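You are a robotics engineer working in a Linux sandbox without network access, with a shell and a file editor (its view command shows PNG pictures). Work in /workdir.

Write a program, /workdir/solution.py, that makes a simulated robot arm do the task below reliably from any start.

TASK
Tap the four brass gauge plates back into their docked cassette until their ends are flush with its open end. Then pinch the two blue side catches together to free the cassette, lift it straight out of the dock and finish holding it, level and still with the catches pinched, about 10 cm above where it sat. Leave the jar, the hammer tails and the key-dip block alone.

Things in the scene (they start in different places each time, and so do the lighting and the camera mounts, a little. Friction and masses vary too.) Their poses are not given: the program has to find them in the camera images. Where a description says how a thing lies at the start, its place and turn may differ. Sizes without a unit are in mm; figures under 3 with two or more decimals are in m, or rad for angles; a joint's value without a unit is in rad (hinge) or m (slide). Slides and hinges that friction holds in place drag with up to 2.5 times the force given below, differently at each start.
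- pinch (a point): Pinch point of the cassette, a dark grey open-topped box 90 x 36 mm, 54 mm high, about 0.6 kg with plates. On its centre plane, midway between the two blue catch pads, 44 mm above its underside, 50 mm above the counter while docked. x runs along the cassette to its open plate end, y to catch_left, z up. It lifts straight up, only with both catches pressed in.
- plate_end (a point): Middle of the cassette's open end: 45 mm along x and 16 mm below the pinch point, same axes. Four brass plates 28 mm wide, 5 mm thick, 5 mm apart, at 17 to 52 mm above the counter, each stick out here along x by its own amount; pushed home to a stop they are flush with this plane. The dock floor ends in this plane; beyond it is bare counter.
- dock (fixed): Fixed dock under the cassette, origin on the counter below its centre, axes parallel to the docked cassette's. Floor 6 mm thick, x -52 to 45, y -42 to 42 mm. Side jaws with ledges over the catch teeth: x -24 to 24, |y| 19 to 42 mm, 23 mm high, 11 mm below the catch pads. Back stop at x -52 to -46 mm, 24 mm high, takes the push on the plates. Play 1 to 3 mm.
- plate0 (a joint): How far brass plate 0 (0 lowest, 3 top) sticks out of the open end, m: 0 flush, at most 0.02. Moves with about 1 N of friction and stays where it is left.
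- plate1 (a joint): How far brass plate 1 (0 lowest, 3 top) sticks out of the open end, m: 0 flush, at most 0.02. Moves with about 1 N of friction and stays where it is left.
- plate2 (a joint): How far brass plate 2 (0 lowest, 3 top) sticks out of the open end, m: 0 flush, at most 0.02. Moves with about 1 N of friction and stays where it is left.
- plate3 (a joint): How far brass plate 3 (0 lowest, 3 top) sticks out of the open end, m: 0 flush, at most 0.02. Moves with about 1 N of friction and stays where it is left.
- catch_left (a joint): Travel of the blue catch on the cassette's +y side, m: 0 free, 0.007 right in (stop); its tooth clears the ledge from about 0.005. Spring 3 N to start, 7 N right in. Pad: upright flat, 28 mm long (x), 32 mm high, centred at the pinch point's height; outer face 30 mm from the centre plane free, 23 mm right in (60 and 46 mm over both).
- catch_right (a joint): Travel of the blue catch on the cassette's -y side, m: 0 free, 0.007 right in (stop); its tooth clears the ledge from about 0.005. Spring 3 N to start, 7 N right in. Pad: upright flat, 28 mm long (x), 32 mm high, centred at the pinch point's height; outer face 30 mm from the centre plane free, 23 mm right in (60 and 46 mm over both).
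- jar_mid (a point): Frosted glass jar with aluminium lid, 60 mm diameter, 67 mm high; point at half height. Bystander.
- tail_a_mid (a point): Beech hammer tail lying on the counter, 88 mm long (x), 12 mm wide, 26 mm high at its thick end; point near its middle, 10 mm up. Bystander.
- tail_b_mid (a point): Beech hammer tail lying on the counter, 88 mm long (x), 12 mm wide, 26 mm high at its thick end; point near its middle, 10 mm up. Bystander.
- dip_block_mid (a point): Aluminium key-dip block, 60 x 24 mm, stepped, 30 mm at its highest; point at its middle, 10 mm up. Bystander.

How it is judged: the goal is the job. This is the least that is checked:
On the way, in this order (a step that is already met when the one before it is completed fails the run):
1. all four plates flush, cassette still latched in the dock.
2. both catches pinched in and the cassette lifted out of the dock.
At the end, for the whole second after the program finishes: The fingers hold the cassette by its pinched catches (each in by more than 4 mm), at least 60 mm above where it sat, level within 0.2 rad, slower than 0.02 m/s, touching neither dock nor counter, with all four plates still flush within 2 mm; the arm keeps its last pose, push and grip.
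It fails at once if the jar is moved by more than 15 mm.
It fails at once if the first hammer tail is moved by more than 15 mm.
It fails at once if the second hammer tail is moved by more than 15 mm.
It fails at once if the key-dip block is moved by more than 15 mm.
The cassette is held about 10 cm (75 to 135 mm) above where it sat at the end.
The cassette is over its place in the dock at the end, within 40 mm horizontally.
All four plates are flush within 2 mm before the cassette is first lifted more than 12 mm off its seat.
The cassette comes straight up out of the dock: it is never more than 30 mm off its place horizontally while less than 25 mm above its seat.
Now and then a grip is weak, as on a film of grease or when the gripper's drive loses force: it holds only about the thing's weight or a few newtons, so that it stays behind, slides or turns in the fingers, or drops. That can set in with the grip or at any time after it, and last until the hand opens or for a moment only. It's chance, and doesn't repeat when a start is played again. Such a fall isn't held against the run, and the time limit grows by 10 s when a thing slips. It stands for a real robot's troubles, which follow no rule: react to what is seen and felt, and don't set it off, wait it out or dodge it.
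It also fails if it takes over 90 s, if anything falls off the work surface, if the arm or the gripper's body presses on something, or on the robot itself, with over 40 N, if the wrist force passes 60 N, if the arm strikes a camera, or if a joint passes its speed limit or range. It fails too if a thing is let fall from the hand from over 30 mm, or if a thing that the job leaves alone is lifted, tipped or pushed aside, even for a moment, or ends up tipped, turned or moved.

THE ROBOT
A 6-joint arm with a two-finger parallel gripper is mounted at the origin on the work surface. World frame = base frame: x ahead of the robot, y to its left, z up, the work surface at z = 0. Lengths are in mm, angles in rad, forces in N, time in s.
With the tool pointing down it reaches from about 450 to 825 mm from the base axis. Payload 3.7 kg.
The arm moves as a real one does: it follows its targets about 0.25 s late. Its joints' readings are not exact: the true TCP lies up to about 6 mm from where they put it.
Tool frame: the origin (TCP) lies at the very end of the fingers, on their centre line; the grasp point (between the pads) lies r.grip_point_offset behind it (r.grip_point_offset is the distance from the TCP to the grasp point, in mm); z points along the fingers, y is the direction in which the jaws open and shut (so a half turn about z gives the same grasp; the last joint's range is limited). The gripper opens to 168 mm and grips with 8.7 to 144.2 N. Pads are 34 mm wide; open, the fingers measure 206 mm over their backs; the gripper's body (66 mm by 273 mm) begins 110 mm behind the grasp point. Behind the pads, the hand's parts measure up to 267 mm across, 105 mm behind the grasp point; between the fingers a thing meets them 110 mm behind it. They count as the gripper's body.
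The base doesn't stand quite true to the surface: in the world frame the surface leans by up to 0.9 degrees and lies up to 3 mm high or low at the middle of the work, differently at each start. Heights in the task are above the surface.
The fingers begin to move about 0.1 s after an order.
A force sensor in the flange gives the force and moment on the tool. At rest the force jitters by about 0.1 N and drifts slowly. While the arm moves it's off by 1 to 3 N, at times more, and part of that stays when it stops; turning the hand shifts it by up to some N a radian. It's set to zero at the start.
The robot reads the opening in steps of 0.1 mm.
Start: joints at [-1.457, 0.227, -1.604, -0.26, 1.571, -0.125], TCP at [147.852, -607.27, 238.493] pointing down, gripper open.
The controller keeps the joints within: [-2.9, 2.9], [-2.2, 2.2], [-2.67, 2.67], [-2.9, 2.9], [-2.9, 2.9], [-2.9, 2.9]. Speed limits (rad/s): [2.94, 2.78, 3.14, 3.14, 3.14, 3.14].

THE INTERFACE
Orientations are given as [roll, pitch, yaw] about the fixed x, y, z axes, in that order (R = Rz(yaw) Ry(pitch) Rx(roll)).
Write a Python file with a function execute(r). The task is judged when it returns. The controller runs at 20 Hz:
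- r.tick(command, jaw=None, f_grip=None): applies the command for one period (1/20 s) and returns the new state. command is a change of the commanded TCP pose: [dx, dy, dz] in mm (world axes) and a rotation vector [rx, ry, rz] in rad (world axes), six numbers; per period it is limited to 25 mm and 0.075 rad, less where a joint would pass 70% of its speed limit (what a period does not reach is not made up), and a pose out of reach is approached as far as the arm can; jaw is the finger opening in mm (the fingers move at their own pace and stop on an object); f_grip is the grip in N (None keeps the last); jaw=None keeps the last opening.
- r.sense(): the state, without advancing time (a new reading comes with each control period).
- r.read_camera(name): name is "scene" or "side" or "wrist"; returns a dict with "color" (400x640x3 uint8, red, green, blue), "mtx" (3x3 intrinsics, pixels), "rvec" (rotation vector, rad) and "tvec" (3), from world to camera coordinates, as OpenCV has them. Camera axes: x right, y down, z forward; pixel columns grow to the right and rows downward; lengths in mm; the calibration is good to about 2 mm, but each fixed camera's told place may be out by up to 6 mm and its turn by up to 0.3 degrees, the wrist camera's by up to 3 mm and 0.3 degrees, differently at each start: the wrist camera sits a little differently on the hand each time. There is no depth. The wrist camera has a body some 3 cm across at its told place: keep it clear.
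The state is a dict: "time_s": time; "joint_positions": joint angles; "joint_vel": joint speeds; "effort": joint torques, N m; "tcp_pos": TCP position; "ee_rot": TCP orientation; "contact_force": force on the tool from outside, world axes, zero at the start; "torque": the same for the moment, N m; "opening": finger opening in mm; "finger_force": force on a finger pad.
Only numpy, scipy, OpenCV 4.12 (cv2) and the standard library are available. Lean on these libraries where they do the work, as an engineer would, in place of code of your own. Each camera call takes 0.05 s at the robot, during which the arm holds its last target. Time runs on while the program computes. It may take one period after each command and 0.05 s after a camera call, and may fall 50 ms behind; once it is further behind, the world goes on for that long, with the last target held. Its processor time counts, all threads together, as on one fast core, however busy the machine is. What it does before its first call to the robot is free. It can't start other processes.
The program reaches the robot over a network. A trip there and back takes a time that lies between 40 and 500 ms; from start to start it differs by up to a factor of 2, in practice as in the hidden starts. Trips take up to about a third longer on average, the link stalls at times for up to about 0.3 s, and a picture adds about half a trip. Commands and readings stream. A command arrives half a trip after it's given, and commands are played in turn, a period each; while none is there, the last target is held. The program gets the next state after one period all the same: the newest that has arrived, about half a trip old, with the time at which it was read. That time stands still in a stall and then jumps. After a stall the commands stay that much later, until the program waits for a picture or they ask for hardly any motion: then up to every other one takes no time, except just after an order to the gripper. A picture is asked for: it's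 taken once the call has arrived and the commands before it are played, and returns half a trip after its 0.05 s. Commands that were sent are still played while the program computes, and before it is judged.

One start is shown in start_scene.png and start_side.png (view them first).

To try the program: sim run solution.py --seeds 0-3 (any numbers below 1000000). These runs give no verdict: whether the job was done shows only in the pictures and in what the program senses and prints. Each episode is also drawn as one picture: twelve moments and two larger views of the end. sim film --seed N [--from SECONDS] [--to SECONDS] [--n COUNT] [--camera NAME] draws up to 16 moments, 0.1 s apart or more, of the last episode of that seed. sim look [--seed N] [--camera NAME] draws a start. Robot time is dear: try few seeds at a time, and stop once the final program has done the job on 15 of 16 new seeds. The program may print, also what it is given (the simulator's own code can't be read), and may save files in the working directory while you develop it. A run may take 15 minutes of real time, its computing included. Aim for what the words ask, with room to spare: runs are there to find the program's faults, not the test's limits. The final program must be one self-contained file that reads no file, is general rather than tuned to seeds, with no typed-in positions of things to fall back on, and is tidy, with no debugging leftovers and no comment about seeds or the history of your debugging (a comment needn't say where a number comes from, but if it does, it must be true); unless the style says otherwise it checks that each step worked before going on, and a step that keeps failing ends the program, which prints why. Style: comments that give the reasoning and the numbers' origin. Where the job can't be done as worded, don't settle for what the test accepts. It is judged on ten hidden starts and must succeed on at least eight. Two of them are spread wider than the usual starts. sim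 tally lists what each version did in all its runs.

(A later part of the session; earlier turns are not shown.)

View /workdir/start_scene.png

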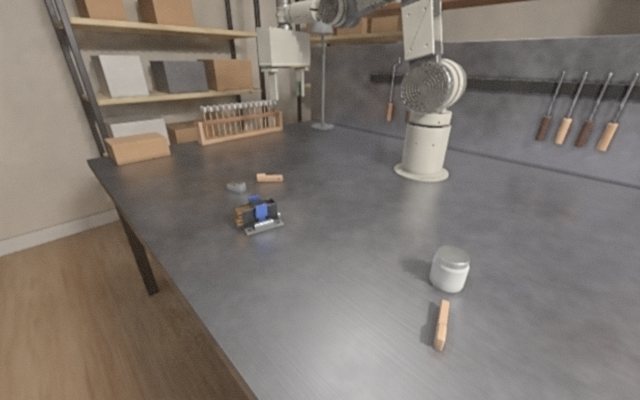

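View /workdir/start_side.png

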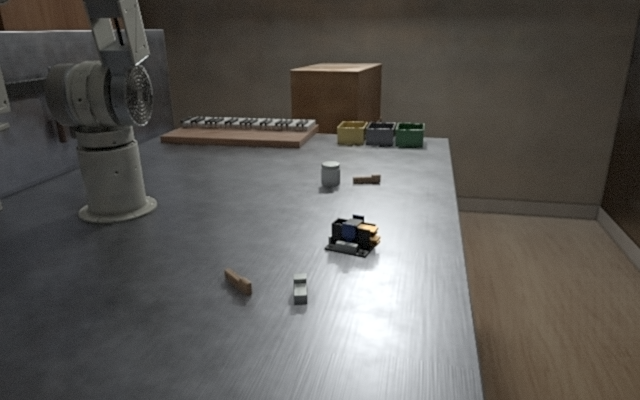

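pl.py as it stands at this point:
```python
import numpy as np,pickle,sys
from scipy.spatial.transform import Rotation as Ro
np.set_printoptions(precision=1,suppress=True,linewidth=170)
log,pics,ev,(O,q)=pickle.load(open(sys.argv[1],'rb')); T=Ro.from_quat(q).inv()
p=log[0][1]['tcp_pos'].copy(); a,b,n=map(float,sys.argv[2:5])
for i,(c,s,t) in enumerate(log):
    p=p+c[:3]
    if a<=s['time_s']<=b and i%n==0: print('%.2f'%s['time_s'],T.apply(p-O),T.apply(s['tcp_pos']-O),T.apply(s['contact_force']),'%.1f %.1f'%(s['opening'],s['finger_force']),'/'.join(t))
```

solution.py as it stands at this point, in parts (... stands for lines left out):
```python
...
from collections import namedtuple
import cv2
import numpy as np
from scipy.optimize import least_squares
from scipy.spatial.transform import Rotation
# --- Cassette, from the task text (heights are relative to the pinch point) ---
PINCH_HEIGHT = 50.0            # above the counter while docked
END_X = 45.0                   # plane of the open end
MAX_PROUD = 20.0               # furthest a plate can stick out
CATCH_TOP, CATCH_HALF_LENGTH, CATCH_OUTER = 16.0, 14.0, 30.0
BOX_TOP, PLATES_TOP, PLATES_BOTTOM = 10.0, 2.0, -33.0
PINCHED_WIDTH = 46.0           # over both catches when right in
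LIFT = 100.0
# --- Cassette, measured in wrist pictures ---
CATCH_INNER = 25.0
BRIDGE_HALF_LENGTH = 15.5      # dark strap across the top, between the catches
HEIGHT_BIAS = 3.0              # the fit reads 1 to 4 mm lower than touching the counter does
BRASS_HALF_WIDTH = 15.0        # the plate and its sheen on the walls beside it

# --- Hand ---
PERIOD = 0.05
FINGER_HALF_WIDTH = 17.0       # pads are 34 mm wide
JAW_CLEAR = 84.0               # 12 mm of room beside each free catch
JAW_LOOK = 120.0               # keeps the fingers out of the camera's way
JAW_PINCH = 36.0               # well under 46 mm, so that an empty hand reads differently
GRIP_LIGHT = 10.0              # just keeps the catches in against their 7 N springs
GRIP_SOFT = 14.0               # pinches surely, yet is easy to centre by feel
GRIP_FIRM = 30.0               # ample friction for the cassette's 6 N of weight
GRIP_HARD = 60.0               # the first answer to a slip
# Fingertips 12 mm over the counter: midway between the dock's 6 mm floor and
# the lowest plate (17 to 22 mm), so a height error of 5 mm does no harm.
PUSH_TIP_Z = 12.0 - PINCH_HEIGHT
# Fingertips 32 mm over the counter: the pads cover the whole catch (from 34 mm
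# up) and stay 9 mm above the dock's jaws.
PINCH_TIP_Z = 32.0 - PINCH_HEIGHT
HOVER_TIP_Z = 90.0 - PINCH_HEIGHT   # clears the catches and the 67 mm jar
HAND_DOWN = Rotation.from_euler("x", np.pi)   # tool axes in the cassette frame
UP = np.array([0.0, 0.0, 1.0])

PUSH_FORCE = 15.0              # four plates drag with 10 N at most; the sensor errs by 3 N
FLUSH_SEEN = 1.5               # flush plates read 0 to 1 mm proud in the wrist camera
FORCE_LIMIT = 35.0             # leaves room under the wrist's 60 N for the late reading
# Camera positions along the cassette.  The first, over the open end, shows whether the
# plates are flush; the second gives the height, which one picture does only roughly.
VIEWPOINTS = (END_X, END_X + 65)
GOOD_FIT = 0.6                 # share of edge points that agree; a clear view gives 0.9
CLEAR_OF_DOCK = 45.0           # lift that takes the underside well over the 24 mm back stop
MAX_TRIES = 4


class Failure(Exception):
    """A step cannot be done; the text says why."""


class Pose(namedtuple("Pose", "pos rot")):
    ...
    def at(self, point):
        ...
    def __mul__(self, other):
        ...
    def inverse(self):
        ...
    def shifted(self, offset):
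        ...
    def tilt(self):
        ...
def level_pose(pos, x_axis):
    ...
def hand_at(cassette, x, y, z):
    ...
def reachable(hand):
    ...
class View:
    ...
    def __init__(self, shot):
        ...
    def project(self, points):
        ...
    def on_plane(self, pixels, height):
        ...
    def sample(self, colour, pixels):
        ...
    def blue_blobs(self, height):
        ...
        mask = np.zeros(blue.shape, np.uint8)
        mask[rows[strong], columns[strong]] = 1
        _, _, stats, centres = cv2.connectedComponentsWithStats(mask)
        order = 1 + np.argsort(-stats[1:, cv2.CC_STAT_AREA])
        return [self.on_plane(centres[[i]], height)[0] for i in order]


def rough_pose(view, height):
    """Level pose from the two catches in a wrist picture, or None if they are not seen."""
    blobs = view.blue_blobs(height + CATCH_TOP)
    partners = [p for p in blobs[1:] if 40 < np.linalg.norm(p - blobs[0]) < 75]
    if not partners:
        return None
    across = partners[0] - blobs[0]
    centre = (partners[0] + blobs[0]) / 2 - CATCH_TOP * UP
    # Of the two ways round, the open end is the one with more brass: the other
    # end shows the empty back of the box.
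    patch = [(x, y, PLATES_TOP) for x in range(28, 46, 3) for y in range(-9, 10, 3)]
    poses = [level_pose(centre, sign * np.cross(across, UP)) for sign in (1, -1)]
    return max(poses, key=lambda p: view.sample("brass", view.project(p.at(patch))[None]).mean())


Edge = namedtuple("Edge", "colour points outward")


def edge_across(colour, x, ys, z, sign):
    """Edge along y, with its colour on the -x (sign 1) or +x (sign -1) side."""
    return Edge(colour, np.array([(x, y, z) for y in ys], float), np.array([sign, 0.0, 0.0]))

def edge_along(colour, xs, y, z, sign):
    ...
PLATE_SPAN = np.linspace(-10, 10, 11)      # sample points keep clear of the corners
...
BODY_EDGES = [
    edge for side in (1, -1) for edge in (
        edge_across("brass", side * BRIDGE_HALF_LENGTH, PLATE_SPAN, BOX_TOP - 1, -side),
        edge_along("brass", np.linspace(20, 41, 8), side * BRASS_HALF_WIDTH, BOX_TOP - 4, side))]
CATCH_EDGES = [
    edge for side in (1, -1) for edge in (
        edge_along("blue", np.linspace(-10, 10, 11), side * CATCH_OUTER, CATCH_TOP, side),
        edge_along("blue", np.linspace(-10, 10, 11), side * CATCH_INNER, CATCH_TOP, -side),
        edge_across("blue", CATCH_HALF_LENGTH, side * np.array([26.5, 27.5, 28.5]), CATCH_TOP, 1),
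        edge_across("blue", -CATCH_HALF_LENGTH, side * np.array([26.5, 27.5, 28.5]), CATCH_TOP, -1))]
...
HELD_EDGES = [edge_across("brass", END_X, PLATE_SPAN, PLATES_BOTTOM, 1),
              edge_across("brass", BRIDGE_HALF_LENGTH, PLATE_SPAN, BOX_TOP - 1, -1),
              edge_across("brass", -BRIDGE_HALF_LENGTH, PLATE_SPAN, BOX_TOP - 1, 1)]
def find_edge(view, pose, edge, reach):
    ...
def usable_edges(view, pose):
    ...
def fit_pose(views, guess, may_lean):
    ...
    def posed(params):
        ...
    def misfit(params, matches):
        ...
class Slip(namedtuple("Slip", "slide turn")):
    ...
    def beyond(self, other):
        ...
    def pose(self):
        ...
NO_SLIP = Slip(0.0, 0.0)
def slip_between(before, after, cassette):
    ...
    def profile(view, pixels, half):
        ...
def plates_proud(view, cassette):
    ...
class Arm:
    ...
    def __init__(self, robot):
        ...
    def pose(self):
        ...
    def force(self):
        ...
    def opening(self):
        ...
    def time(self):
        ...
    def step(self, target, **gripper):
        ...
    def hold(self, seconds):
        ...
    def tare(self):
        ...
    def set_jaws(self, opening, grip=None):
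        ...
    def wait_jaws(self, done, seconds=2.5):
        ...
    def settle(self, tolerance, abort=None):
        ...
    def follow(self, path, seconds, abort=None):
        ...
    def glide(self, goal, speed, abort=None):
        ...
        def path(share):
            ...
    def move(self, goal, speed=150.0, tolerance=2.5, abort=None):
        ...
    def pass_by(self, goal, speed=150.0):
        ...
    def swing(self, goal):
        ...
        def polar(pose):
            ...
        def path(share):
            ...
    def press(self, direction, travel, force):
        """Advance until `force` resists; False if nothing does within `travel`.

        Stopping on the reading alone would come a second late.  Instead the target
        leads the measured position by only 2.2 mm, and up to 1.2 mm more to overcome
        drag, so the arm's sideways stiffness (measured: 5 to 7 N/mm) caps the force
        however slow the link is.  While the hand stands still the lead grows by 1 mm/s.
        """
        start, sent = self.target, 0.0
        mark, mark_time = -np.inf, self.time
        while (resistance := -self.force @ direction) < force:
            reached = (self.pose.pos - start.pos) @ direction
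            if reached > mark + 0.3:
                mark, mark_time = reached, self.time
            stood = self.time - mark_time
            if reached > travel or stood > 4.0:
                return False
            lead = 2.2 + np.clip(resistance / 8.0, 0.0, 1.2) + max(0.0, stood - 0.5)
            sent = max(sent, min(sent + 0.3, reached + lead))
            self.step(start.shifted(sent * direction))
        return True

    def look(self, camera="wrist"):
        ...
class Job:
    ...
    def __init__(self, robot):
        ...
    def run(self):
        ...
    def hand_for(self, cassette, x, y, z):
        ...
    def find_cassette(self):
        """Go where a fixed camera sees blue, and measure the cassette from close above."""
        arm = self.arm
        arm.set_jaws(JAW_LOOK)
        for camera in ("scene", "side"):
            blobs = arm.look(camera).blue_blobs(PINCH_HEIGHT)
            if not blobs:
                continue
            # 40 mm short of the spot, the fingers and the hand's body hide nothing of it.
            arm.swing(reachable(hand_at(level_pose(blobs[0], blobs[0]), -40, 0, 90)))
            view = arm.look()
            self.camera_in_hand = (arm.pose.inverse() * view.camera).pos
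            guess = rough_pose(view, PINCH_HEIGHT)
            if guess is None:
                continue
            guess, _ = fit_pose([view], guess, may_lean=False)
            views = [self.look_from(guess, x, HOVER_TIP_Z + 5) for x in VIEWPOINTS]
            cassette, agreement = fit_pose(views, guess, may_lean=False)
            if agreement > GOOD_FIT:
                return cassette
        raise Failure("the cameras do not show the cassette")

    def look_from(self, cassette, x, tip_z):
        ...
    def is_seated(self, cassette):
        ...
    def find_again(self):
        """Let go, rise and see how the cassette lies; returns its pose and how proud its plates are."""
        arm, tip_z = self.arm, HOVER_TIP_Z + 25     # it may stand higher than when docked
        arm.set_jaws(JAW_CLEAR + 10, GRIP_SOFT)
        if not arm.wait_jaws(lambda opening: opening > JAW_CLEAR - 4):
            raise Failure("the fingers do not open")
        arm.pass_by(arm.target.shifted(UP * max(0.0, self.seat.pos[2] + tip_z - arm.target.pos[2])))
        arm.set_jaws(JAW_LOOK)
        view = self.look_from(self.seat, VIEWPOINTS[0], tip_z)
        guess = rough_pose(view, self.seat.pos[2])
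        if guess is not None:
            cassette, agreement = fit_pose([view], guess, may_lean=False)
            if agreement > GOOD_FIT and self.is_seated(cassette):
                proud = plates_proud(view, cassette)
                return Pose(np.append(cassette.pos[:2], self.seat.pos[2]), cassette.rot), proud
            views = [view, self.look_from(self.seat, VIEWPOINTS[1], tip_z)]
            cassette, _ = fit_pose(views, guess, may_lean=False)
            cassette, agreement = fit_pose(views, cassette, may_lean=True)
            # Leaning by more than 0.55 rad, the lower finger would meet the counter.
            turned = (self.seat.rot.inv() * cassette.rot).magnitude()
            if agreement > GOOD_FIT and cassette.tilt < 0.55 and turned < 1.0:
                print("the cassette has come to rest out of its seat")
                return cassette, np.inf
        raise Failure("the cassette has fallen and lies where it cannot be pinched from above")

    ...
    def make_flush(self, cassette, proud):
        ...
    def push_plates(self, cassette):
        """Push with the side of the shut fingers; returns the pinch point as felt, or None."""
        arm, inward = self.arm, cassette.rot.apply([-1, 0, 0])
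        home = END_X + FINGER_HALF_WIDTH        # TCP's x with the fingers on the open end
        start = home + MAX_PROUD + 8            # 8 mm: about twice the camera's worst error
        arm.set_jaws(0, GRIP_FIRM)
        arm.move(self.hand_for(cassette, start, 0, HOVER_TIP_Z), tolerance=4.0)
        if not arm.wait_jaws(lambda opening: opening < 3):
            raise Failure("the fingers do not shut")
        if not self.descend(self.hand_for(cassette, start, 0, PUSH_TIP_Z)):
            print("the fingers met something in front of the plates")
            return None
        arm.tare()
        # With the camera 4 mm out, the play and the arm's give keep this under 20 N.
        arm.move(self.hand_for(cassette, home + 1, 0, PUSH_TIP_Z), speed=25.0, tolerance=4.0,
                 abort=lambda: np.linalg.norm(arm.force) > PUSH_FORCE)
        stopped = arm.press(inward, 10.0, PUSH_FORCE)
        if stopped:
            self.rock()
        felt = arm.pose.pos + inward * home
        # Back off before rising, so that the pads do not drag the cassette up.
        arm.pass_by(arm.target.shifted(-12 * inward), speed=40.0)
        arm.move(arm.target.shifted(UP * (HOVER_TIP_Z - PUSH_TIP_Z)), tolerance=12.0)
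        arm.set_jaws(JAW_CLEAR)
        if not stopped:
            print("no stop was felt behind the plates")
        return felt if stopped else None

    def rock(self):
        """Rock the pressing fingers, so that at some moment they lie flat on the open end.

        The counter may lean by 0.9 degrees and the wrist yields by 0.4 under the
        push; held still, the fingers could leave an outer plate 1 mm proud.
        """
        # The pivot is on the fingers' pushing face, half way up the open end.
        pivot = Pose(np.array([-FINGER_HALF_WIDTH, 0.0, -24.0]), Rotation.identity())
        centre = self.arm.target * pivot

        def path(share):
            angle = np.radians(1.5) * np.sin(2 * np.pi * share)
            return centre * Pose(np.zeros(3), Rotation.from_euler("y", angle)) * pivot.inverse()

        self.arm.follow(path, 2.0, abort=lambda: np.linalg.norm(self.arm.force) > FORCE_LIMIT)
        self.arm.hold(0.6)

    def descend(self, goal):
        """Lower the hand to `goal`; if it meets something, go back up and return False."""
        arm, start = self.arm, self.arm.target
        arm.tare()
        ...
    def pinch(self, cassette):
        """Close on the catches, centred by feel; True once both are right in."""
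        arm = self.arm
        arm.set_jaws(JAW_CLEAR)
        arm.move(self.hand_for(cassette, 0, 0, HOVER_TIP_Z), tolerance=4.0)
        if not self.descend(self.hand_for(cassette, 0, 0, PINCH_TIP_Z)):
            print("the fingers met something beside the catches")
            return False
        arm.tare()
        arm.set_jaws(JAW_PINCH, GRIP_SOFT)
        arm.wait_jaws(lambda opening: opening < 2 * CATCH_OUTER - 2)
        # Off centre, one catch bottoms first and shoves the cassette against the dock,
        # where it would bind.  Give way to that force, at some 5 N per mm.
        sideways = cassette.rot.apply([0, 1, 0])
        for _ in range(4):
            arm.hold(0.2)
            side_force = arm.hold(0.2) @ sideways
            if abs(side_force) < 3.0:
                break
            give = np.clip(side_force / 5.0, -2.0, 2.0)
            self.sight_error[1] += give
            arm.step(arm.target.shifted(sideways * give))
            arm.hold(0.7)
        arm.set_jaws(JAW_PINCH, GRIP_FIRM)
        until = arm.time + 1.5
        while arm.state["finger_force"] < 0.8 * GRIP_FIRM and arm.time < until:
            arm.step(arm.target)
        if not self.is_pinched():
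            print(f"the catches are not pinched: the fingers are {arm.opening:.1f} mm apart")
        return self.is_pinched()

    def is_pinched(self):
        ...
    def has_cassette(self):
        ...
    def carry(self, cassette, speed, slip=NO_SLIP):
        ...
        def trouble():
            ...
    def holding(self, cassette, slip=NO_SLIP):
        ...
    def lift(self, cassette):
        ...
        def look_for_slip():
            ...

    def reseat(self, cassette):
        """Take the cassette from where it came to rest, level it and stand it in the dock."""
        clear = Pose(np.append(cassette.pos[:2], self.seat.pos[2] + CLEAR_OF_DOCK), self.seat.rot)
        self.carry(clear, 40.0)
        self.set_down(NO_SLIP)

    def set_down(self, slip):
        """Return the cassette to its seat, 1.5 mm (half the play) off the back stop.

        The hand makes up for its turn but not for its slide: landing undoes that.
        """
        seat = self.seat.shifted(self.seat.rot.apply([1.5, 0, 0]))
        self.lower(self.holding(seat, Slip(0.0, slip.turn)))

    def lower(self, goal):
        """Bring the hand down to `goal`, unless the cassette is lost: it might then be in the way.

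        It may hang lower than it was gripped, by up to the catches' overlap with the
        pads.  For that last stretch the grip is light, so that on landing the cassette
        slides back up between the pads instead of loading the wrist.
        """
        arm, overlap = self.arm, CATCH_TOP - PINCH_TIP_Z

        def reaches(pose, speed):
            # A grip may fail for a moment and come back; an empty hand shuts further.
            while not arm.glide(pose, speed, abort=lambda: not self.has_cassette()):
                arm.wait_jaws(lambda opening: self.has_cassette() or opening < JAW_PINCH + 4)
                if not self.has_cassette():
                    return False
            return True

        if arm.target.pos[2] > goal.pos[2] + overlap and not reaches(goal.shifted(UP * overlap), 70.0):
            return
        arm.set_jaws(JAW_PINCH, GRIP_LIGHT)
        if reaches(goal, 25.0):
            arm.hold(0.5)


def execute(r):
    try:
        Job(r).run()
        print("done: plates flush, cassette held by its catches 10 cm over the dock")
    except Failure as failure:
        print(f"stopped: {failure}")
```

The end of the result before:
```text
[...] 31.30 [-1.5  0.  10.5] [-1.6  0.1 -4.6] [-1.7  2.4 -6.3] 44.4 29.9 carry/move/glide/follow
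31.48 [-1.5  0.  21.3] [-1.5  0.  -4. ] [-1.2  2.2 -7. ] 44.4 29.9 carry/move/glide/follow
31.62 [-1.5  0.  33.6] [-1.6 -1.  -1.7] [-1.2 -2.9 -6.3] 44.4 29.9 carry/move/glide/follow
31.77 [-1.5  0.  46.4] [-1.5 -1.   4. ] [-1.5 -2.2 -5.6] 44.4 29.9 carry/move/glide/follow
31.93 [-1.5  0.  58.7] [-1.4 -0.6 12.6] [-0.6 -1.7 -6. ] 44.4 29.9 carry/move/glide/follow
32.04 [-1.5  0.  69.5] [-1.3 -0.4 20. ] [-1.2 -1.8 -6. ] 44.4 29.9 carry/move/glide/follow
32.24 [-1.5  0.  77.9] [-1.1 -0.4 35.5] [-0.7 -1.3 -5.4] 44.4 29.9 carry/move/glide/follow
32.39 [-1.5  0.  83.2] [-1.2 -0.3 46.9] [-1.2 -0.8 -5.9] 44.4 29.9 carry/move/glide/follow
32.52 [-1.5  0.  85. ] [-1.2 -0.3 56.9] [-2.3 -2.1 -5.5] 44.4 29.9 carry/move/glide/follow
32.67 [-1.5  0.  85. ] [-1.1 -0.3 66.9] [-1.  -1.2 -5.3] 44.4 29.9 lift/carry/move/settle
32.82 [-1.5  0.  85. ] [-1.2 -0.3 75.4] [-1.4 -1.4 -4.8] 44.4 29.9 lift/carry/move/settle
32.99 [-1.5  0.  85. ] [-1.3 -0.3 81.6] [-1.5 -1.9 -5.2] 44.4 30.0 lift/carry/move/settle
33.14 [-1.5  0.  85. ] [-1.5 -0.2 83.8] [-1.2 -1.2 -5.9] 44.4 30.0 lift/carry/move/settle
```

```bash
cd /workdir; python3 - <<'E'
s=open('solution.py').read()
def rep(a,b):
    global s
    assert a in s,a
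    s=s.replace(a,b)
rep('''        if stopped:
            self.rock()
''','''        if stopped:
            self.rock(inward)
''')
rep("def rock(self):","def rock(self, inward):")
rep('''        # The pivot is on the fingers' pushing face, half way up the open end.
        pivot = Pose(np.array([-FINGER_HALF_WIDTH, 0.0, -24.0]), Rotation.identity())
        centre = self.arm.target * pivot
''','''        arm = self.arm
        # Rocking adds some 10 N, so first ease the push to a lead of 2 mm.
        lead = (arm.target.pos - arm.pose.pos) @ inward
        arm.step(arm.target.shifted(inward * min(0.0, 2.0 - lead)))
        # The pivot is on the fingers' pushing face, half way up the open end.
        pivot = Pose(np.array([-FINGER_HALF_WIDTH, 0.0, -24.0]), Rotation.identity())
        centre = arm.target * pivot
''')
rep('''        self.arm.follow(path, 2.0, abort=lambda: np.linalg.norm(self.arm.force) > FORCE_LIMIT)
        self.arm.hold(0.6)''','''        arm.follow(path, 2.0, abort=lambda: np.linalg.norm(arm.force) > FORCE_LIMIT)
        arm.hold(0.6)''')
rep("(measured: 5 to 7 N/mm)","(measured: 5 to 8 N/mm)")
open('solution.py','w').write(s)
E
python3 mk.py blip4:55,hide:999; sim run dev.py --seeds 17
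```

```text
seed 17: ran (58.98 s, 0.07 s of it while the program computed)
  peaks (forces smoothed over 0.04 s; joint_speed as a share of its limit): {'wrist_N': 26.71, 'joint_speed': 0.47}
  printed:
     fit t=5.0 1 [614.62 -42.75  48.8 ] [ 0.   -0.   -3.83] 1.00
     fit t=9.0 2 [614.27 -42.27  48.16] [ 0.  -0.  -3.7] 0.85
     fit t=23.7 1 [612.88 -42.57  49.22] [ 0.   -0.   -3.59] 0.95
    pushed: the plates' ends are seen +0.2 mm from the open end
     marks t=31.4 [ 0.5  -0.01] 44.449999999999996
    INJECT blip4 32.8583
     marks t=34.4 [10.5   0.04] 44.4
    the cassette has slid 10 mm and turned 0.04 rad
     marks t=35.1 [31.5   0.42] 44.4
    the cassette has slid 32 mm and turned 0.42 rad
     fit t=39.0 1 [657.38 -47.14  45.67] [  0.     0.   -13.03] 0.33
     fit t=41.1 2 [656.46 -47.38  45.89] [  0.     0.   -11.72] 0.41
     fit t=41.1 2 [656.01 -44.29  58.32] [ 22.1   14.61 -11.04] 1.00
    the cassette has come to rest out of its seat
     fit t=55.0 1 [628.44 -45.29  72.04] [ -0.    -0.   150.56] 0.31
     fit t=57.3 2 [618.41 -37.03  50.86] [ -0.   -0.  158.5] 0.32
     fit t=57.3 2 [617.97 -41.62  55.22] [ 27.22  -3.21 175.11] 0.83
    stopped: the cassette has fallen and lies where it cannot be pinched from above
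    d/r_612_-42.pk sight [-2.02  0.    3.  ] lat 0.44
seed 17 drawn, picture: /workdir/pics/film_23_17.png
1 run
```

```bash
cd /workdir; python3 pl.py d/r_612_-42.pk 32.5 36.5 2;python3 pl.py d/r_612_-42.pk 44 53 4; python3 -c "
import pickle,cv2,numpy as np
log,pics,ev,_=pickle.load(open('d/r_612_-42.pk','rb'))
W=[c['color'] for n,c,s in pics if n=='wrist'][5:]
W+=[W[0]*0]*3
cv2.imwrite('m.png',np.vstack([np.hstack([cv2.resize(w[70:290,240:420,::-1],None,fx=2.5,fy=2.5,interpolation=cv2.INTER_CUBIC) for w in W[k:k+4]]) for k in (0,4)]))
"
```

View /workdir/m.png

```text
32.52 [-1.   0.  62.5] [-2.6  0.1 13.7] [-3.1 -2.  -5.9] 44.4 29.9 carry/move/glide/follow
32.59 [-1.   0.  69.5] [-1.8 -0.  19.8] [-1.2 -1.8 -5.4] 44.4 29.9 carry/move/glide/follow
32.68 [-1.   0.  75.4] [-1.1 -0.2 27.6] [-1.1 -1.6 -6.1] 44.4 29.9 carry/move/glide/follow
32.80 [-1.  0. 80.] [-0.8 -0.2 37.3] [-0.9 -1.4 -5.3] 44.4 29.9 carry/move/glide/follow
32.86 [-1.   0.  83.2] [-0.8 -0.2 42.1] [-1.4 -1.8 -5.3] 44.4 29.9 carry/move/glide/follow
33.01 [-1.   0.  84.8] [-0.7 -0.2 54.2] [-1.4 -3.2 -5.6] 44.4 30.0 carry/move/glide/follow
33.08 [-1.  0. 85.] [-0.7 -0.2 59.9] [-1.  -1.3 -5.7] 44.4 30.0 lift/carry/move/settle
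33.21 [-1.  0. 85.] [-0.7 -0.2 68.4] [ 0.  -1.5 -6.3] 44.4 30.0 lift/carry/move/settle
33.31 [-1.  0. 85.] [-0.7 -0.2 74. ] [-0.7 -1.6 -5.2] 44.4 30.0 lift/carry/move/settle
33.38 [-1.  0. 85.] [-0.7 -0.2 77.5] [-1.2 -2.1 -5.2] 44.4 30.0 lift/carry/move/settle
33.50 [-1.  0. 85.] [-0.8 -0.2 81.3] [-1.4 -1.8 -5.6] 44.4 30.0 lift/carry/move/settle
33.61 [-1.  0. 85.] [-0.5 -0.3 83.7] [-1.2 -1.6  0.3] 44.4 30.0 lift/carry/move/settle
33.69 [-1.  0. 85.] [-0.4 -0.3 84.8] [-1.1 -1.1 -0.1] 44.4 30.0 lift/carry/move/settle
34.39 [-1.  0. 85.] [-1.  -0.2 85.5] [-1.1 -1.4  0.1] 44.4 30.0 main/lift/look_for_slip/look
35.09 [-1.  0. 85.] [-1.  -0.2 85.5] [-1.5 -1.8  0. ] 44.4 30.0 main/lift/look_for_slip/look
35.19 [-0.8  0.  83.2] [-1.  -0.2 85.5] [-1.5 -1.4  0. ] 44.4 30.0 lower/reaches/glide/follow
35.28 [-0.3  0.  78.1] [-1.  -0.2 85.5] [-1.4 -1.8  0.1] 44.4 30.0 lower/reaches/glide/follow
35.38 [ 0.5  0.  70.2] [-1.  -0.2 85.5] [-1.6 -1.2 -0. ] 44.4 30.0 lower/reaches/glide/follow
35.42 [ 1.5  0.  60.3] [-1.  -0.2 85.5] [-1.3 -1.6  0.2] 44.4 30.0 lower/reaches/glide/follow
35.59 [ 2.7  0.  49.5] [ 0.1 -0.4 85.9] [-0.8 -1.2  0. ] 44.4 30.0 lower/reaches/glide/follow
35.67 [ 3.2  0.  44.2] [ 0.4 -0.1 84.4] [-1.2 -1.1  0.4] 35.9 0.0 main/find_again/set_jaws
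35.79 [ 3.2  0.  44.2] [ 1.2  0.1 80.8] [-1.  -0.9  0.3] 35.9 0.0 main/find_again/wait_jaws
35.88 [ 3.2  0.  44.2] [ 3.  -0.  77.3] [-1.3 -1.3  1.6] 35.9 0.0 main/find_again/wait_jaws
35.95 [ 3.2  0.  44.2] [ 4.6 -0.1 72.2] [-0.5 -1.7  1.2] 35.9 0.0 main/find_again/wait_jaws
36.09 [ 3.2  0.  44.2] [ 5.9 -0.3 58. ] [-1.8 -2.3 -1.4] 35.9 0.0 main/find_again/wait_jaws
36.18 [ 3.2  0.  44.2] [ 3.9 -0.2 49.3] [-1.8 -1.9 -1.8] 44.4 0.0 main/find_again/wait_jaws
36.27 [ 3.2  0.  44.2] [ 3.3 -0.1 45.9] [-2.  -1.3 -0.6] 57.9 0.0 main/find_again/wait_jaws
36.38 [ 3.2  0.  44.2] [ 3.5 -0.  45.6] [-2.  -1.2  0.3] 74.7 0.0 main/find_again/wait_jaws
36.48 [ 3.2  0.  47.2] [ 3.8  0.  45.9] [-1.4 -1.3  0.1] 88.6 0.0 find_again/pass_by/glide/follow
44.02 [40.3  3.3  6.2] [ 48.4 -14.7  44.6] [-1.8 -1.7  1.2] 83.9 0.0 descend/move/glide/follow
44.22 [38.7  6.9 -1.7] [46.2 -9.7 34.8] [-1.1 -1.3  1.6] 83.9 0.0 descend/move/glide/follow
44.42 [38.5  7.4 -2.8] [43.5 -3.7 21.8] [-1.1 -1.   0.8] 83.9 0.0 desc/descend/move/settle
44.62 [38.5  7.4 -2.8] [41.   1.7  9.8] [-1.6  0.1  0.4] 83.9 0.0 desc/descend/move/settle
44.83 [38.5  7.4 -2.8] [39.1  5.5  1.3] [-1.5 -1.   1. ] 83.9 0.0 desc/descend/move/settle
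44.99 [38.5  7.4 -2.8] [38.9  6.5 -0.8] [-1.2 -1.   1.4] 83.9 0.0 desc/descend/move/settle
45.17 [38.5  7.4 -2.8] [38.7  6.8 -1.6] [-1.2 -1.1  0.7] 83.9 0.0 desc/descend/move/settle
45.44 [38.5  7.4 -2.8] [38.6  7.1 -2.1] [-1.3 -0.8  1. ] 83.9 0.0 main/pinch/set_jaws
45.64 [38.5  7.4 -2.8] [38.5  7.1 -2.2] [-1.5 -1.1  1.1] 83.9 0.0 main/pinch/wait_jaws
45.83 [38.5  7.4 -2.8] [38.5  7.1 -2.2] [-1.3 -1.3  0.9] 83.9 0.0 main/pinch/wait_jaws
46.03 [38.5  7.4 -2.8] [38.5  7.  -2.3] [-0.6 -6.9  0. ] 59.4 3.2 main/pinch/wait_jaws
46.24 [38.5  7.4 -2.8] [38.6  7.1 -2.2] [-0.2 -4.3  2.1] 45.8 13.8 main/pinch/hold
46.38 [38.5  7.4 -2.8] [38.6  7.1 -2.2] [-0.5 -4.3  1.8] 45.8 13.8 main/pinch/hold
46.60 [38.5  7.4 -2.8] [38.6  7.1 -2.2] [-0.2 -4.6  2.1] 45.8 13.8 main/pinch
46.84 [38.5  7.4 -2.8] [38.6  7.1 -2.2] [-0.3 -4.3  2.1] 45.8 13.8 main/pinch
47.03 [38.5  7.2 -1.7] [38.7  7.2 -2.1] [ 2.5 -4.4  6.2] 44.6 29.5 carry/move/glide/follow
47.12 [39.2  5.6  6.3] [38.7  7.2 -2.1] [ 2.8 -4.8  6.2] 44.6 29.5 carry/move/glide/follow
47.39 [40.2  3.4 18.1] [38.7  7.2 -2.1] [ 2.4 -4.4  6.1] 44.6 29.5 carry/move/glide/follow
47.63 [40.9  1.5 27.5] [38.9  7.2 -2.1] [ 1.5 -3.5  6.4] 44.6 29.5 carry/move/glide/follow
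47.83 [41.1  1.1 30. ] [38.   5.8 -1.5] [ 0.3 -3.1 -1.5] 44.4 29.5 reseat/carry/move/settle
48.02 [41.1  1.1 30. ] [37.2  4.8  4. ] [-1.4 -1.8 -5.4] 44.3 29.5 reseat/carry/move/settle
48.23 [41.1  1.1 30. ] [38.5  3.9 15.4] [-0.8 -0.9 -5.7] 44.3 29.5 reseat/carry/move/settle
48.42 [41.1  1.1 30. ] [39.   3.8 23.5] [-1.4 -0.6 -5. ] 44.3 29.5 reseat/carry/move/settle
48.62 [41.1  1.1 30. ] [40.   2.2 27.7] [-0.8 -1.  -5.6] 44.3 29.5 reseat/carry/move/settle
48.78 [41.1  1.1 30. ] [40.6  0.8 29.1] [-1.4 -1.4 -5.7] 44.3 29.5 reseat/carry/move/settle
48.98 [40.5  1.1 29.8] [41.   0.6 30. ] [-1.7 -1.6 -5.3] 44.3 29.5 lower/reaches/glide/follow
49.22 [27.7  0.7 26.5] [41.1  0.8 30.4] [-1.4 -1.5 -5.7] 44.3 29.5 lower/reaches/glide/follow
49.39 [ 8.5  0.2 21.4] [41.1  0.8 30.4] [-1.2 -1.1 -5.4] 44.3 29.5 lower/reaches/glide/follow
49.58 [-0.5  0.  19. ] [39.3  1.  29.8] [-0.1 -1.3 -5.1] 44.3 29.5 lower/reaches/glide/follow
49.83 [-0.5  0.  18. ] [24.3  1.  26. ] [-0.7 -1.  -5.5] 44.3 29.5 lower/reaches/glide/follow
49.98 [-0.5  0.  14. ] [12.9  0.4 23.4] [-2.2 -0.5 -4.8] 44.3 29.5 lower/reaches/glide/follow
50.18 [-0.5  0.   7.6] [ 3.8 -0.2 21. ] [-0.5 -1.7 -5.3] 45.8 9.8 lower/reaches/glide/follow
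50.42 [-0.5  0.   0.1] [ 0.8 -0.3 18.7] [-1.3 -1.3 -5.5] 45.8 9.8 lower/reaches/glide/follow
50.61 [-0.5  0.  -7. ] [ 0.2 -0.3 14.9] [-1.2 -1.9 -4.8] 45.8 9.8 lower/reaches/glide/follow
50.83 [ -0.5   0.  -12.4] [-0.4 -0.3  7.6] [-1.2 -1.4 -5.9] 45.8 9.8 lower/reaches/glide/follow
51.03 [ -0.5   0.  -14.9] [0.9 0.1 1.5] [-3.9  3.5 11.4] 46.1 10.2 lower/reaches/glide/follow
51.23 [ -0.5  -0.  -15. ] [ 2.4  1.  -3.2] [-2.4  6.6 13.1] 48.3 9.6 reseat/set_down/lower/hold
51.40 [ -0.5  -0.  -15. ] [ 2.3  1.6 -8.1] [-2.8  9.3 15. ] 50.5 10.0 reseat/set_down/lower/hold
51.64 [ -0.5  -0.  -15. ] [  2.9   2.2 -10.5] [-6.  11.  21.4] 53.2 11.1 reseat/set_down/lower/hold
51.84 [ -0.5  -0.  -15. ] [  3.    2.3 -10.9] [-6.3 11.5 21.9] 53.8 11.2 main/find_again/wait_jaws
52.03 [ -0.5  -0.  -15. ] [  3.3   1.9 -10.8] [-0.5  6.3 20. ] 52.2 14.9 main/find_again/wait_jaws
52.24 [ -0.5  -0.  -15. ] [  1.2  -0.2 -12.9] [-1.2 -0.6  0.3] 74.2 0.0 main/find_again/wait_jaws
52.43 [-0.5  0.  -8.7] [ -0.1  -0.1 -14.4] [-0.9 -1.3  0.3] 93.3 0.0 find_again/pass_by/glide/follow
52.61 [-0.5  0.  30.7] [ -0.3  -0.2 -14.5] [-1.3 -1.4  0.3] 94.0 0.0 find_again/pass_by/glide/follow
52.83 [-0.5  0.  63.4] [ -1.2  -0.1 -14.9] [-1.2 -1.7 -0.4] 94.0 0.0 find_again/pass_by/glide/follow
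```

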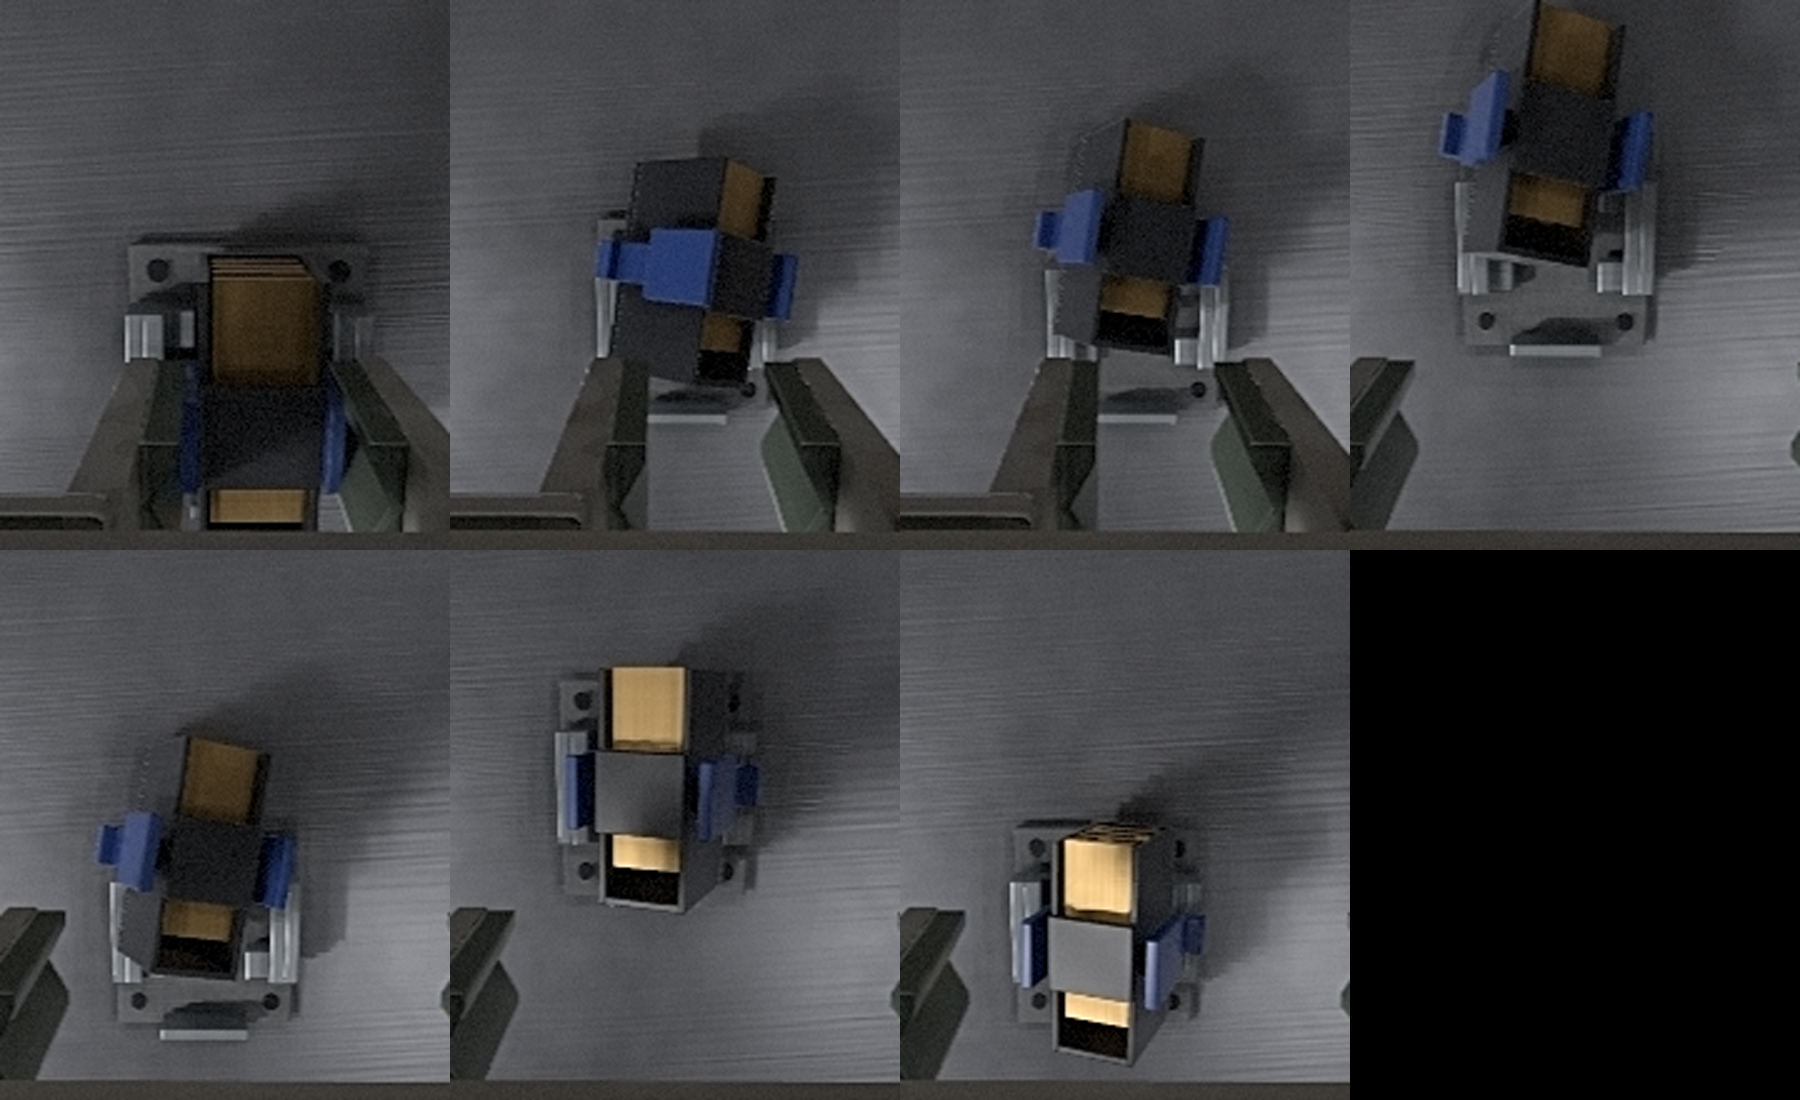

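```bash
cd /workdir; python3 - <<'E'
s=open('solution.py').read()
def rep(a,b):
    global s
    assert a in s,a
    s=s.replace(a,b)
def between(a,b,new):
    global s
    i=s.index(a); j=s.index(b,i) if b else len(s)
    s=s[:i]+new+s[j:]
between("    def set_down","def execute",'''    def set_down(self, slip):
        """Return the cassette to its seat, 1.5 mm (half the play) off the back stop.

        The hand makes up for its turn but not for its slide: landing undoes that.
        """
        arm = self.arm
        seat = self.seat.shifted(self.seat.rot.apply([1.5, 0, 0]))

        def above_seat(height):
            return self.holding(seat.shifted(height * UP), Slip(0.0, slip.turn))

        # The slot has only 1 mm to spare each side, so feel the way past its rim, from
        # 4 mm above it.  A cassette that lands on a jaw is tipped towards the slot.
        entry = min(DOCK_DEPTH + 4 + slip.slide, OVERLAP)
        if not self.lower(above_seat(entry)):
            return
        for _ in range(2):
            arm.hold(0.6)
            arm.tare()
            if not arm.press(-UP, 8.0, 8.0):
                break
            self.sight_error[1] += 1.5 * np.sign(arm.hold(0.3) @ seat.rot.apply([0, 1, 0]))
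            arm.glide(arm.target.shifted(6 * UP), 25.0)
            arm.glide(above_seat(entry), 25.0)
        self.lower(above_seat(0.0))

    def lower(self, goal):
        """Bring the hand down to `goal`; stop and return False if the cassette is lost.

        It may hang lower than it was gripped, by up to OVERLAP.  For that last stretch
        the grip is light, so that on landing the cassette slides back up between the
        pads instead of loading the wrist.
        """
        arm = self.arm

        def reaches(pose, speed):
            # A grip may fail for a moment and come back; an empty hand shuts further.
            while not arm.glide(pose, speed, abort=lambda: not self.has_cassette()):
                arm.wait_jaws(lambda opening: self.has_cassette() or opening < JAW_PINCH + 4)
                if not self.has_cassette():
                    return False
            return True

        light_from = self.holding(self.seat).pos[2] + OVERLAP
        if arm.target.pos[2] > light_from:
            if not reaches(Pose(np.append(goal.pos[:2], light_from), goal.rot), 70.0):
                return False
        arm.set_jaws(JAW_PINCH, GRIP_LIGHT)
        return reaches(goal, 25.0)


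''')
rep('''        arm.set_jaws(JAW_CLEAR + 10, GRIP_SOFT)
''','''        arm.hold(0.5)                               # let a set-down finish first
        arm.set_jaws(JAW_CLEAR + 10, GRIP_SOFT)
''')
rep("HOVER_TIP_Z = 90.0","OVERLAP = CATCH_TOP - PINCH_TIP_Z   # how far the catches can slide before they leave the pads\nHOVER_TIP_Z = 90.0")
rep("LIFT = 100.0\n","DOCK_DEPTH = 18.0              # from the dock's floor up to the top of its back stop\nLIFT = 100.0\n")
rep("CLEAR_OF_DOCK = 45.0           # lift that takes the underside well over the 24 mm back stop\n","")
rep("self.seat.pos[2] + CLEAR_OF_DOCK)","self.seat.pos[2] + OVERLAP + 10)")
between("def rough_pose","Edge = namedtuple",'''def rough_poses(view, height):
    """The two level poses, half a turn apart, that the catches in a wrist picture allow."""
    blobs = view.blue_blobs(height + CATCH_TOP)
    partners = [p for p in blobs[1:] if 40 < np.linalg.norm(p - blobs[0]) < 75]
    if not partners:
        return []
    across = partners[0] - blobs[0]
    centre = (partners[0] + blobs[0]) / 2 - CATCH_TOP * UP
    return [level_pose(centre, sign * np.cross(across, UP)) for sign in (1, -1)]


def brass_at_open_end(view, pose):
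    """Tells the two ways round apart: the other end shows the empty back of the box."""
    patch = [(x, y, PLATES_TOP) for x in range(28, 46, 3) for y in range(-9, 10, 3)]
    return view.sample("brass", view.project(pose.at(patch))[None]).mean()


''')
rep('''            guess = rough_pose(view, PINCH_HEIGHT)
            if guess is None:
                continue
''','''            guesses = rough_poses(view, PINCH_HEIGHT)
            if not guesses:
                continue
            guess = max(guesses, key=lambda pose: brass_at_open_end(view, pose))
''')
rep('''        guess = rough_pose(view, self.seat.pos[2])
        if guess is not None:
''','''
        def turn_from_seat(pose):
            return (self.seat.rot.inv() * pose.rot).magnitude()

        guess = min(rough_poses(view, self.seat.pos[2]), key=turn_from_seat, default=None)
        if guess is not None:
''')
rep('''            turned = (self.seat.rot.inv() * cassette.rot).magnitude()
            if agreement > GOOD_FIT and cassette.tilt < 0.55 and turned < 1.0:''','''            if agreement > GOOD_FIT and cassette.tilt < 0.55 and turn_from_seat(cassette) < 1.0:''')
rep('''however slow the link is.  While the hand stands still the lead grows by 1 mm/s.
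''','''however slow the link is.  While the hand stands still the lead grows by 1 mm/s.
        Downwards the arm is far stiffer: press that way only through a light grip.
''')
open('solution.py','w').write(s)
E
python3 - <<'E'
import pickle,numpy as np,sys
sys.path.insert(0,'/workdir')
from solution import *
np.set_printoptions(precision=1,suppress=True)
log,pics,ev,(O,q)=pickle.load(open('/workdir/d/r_612_-42.pk','rb')); seat=Pose(O,Rotation.from_quat(q))
for k in (-4,-2):
    V=[View(p[1]) for p in (pics[k],pics[k+1])]
    g=min(rough_poses(V[0],O[2]),key=lambda p:(seat.rot.inv()*p.rot).magnitude())
    c,_=fit_pose(V,g,False); c,a=fit_pose(V,c,True); print(c.pos-O,np.degrees(c.rot.as_euler('xyz')),a)
E
python3 mk.py drop:15; sim run dev.py --seeds 15
```

```text
[43.1 -1.7 10.2] [ 22.1  14.6 -11. ] 1.0
[11.1 10.7 24.3] [ 36.2  34.1 -18.1] 0.4696969696969697
seed 15: ran (58.57 s, 0.06 s of it while the program computed)
  peaks (forces smoothed over 0.04 s; joint_speed as a share of its limit): {'wrist_N': 23.14, 'joint_speed': 0.27}
  printed:
     fit t=5.0 1 [524.29 -12.77  46.8 ] [  0.     0.   -47.28] 0.99
     fit t=9.6 2 [526.02 -12.88  44.84] [  0.     0.   -47.97] 0.91
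     fit t=24.4 1 [525.1  -12.03  44.83] [  0.     0.   -48.01] 0.97
    pushed: the plates' ends are seen +0.2 mm from the open end
     marks t=32.5 [0.   0.01] 44.449999999999996
    INJECT drop 33.3167
    lift stopped: fingers 49.9 mm apart, 7 N on the wrist
     fit t=38.0 1 [531.38 -20.53  55.69] [ -0.     0.   -43.88] 0.99
     fit t=39.7 2 [531.37 -20.5   56.17] [ -0.   0. -44.] 0.94
     fit t=39.7 2 [529.93 -21.08  57.43] [ -7.18   5.32 -42.76] 0.93
    the cassette has come to rest out of its seat
     fit t=55.3 1 [517.52  -3.52   4.2 ] [ -0.     0.   -46.68] 0.65
     fit t=57.0 2 [517.06  -2.92   1.53] [ -0.     0.   -47.82] 0.65
     fit t=57.0 2 [519.55 -15.98  56.64] [-31.32   4.22 -42.23] 0.67
    stopped: the cassette has fallen and lies where it cannot be pinched from above
    d/r_525_-12.pk sight [-0.14 -1.24  3.  ] lat 0.38
seed 15 drawn, picture: /workdir/pics/film_24_15.png
1 run
```

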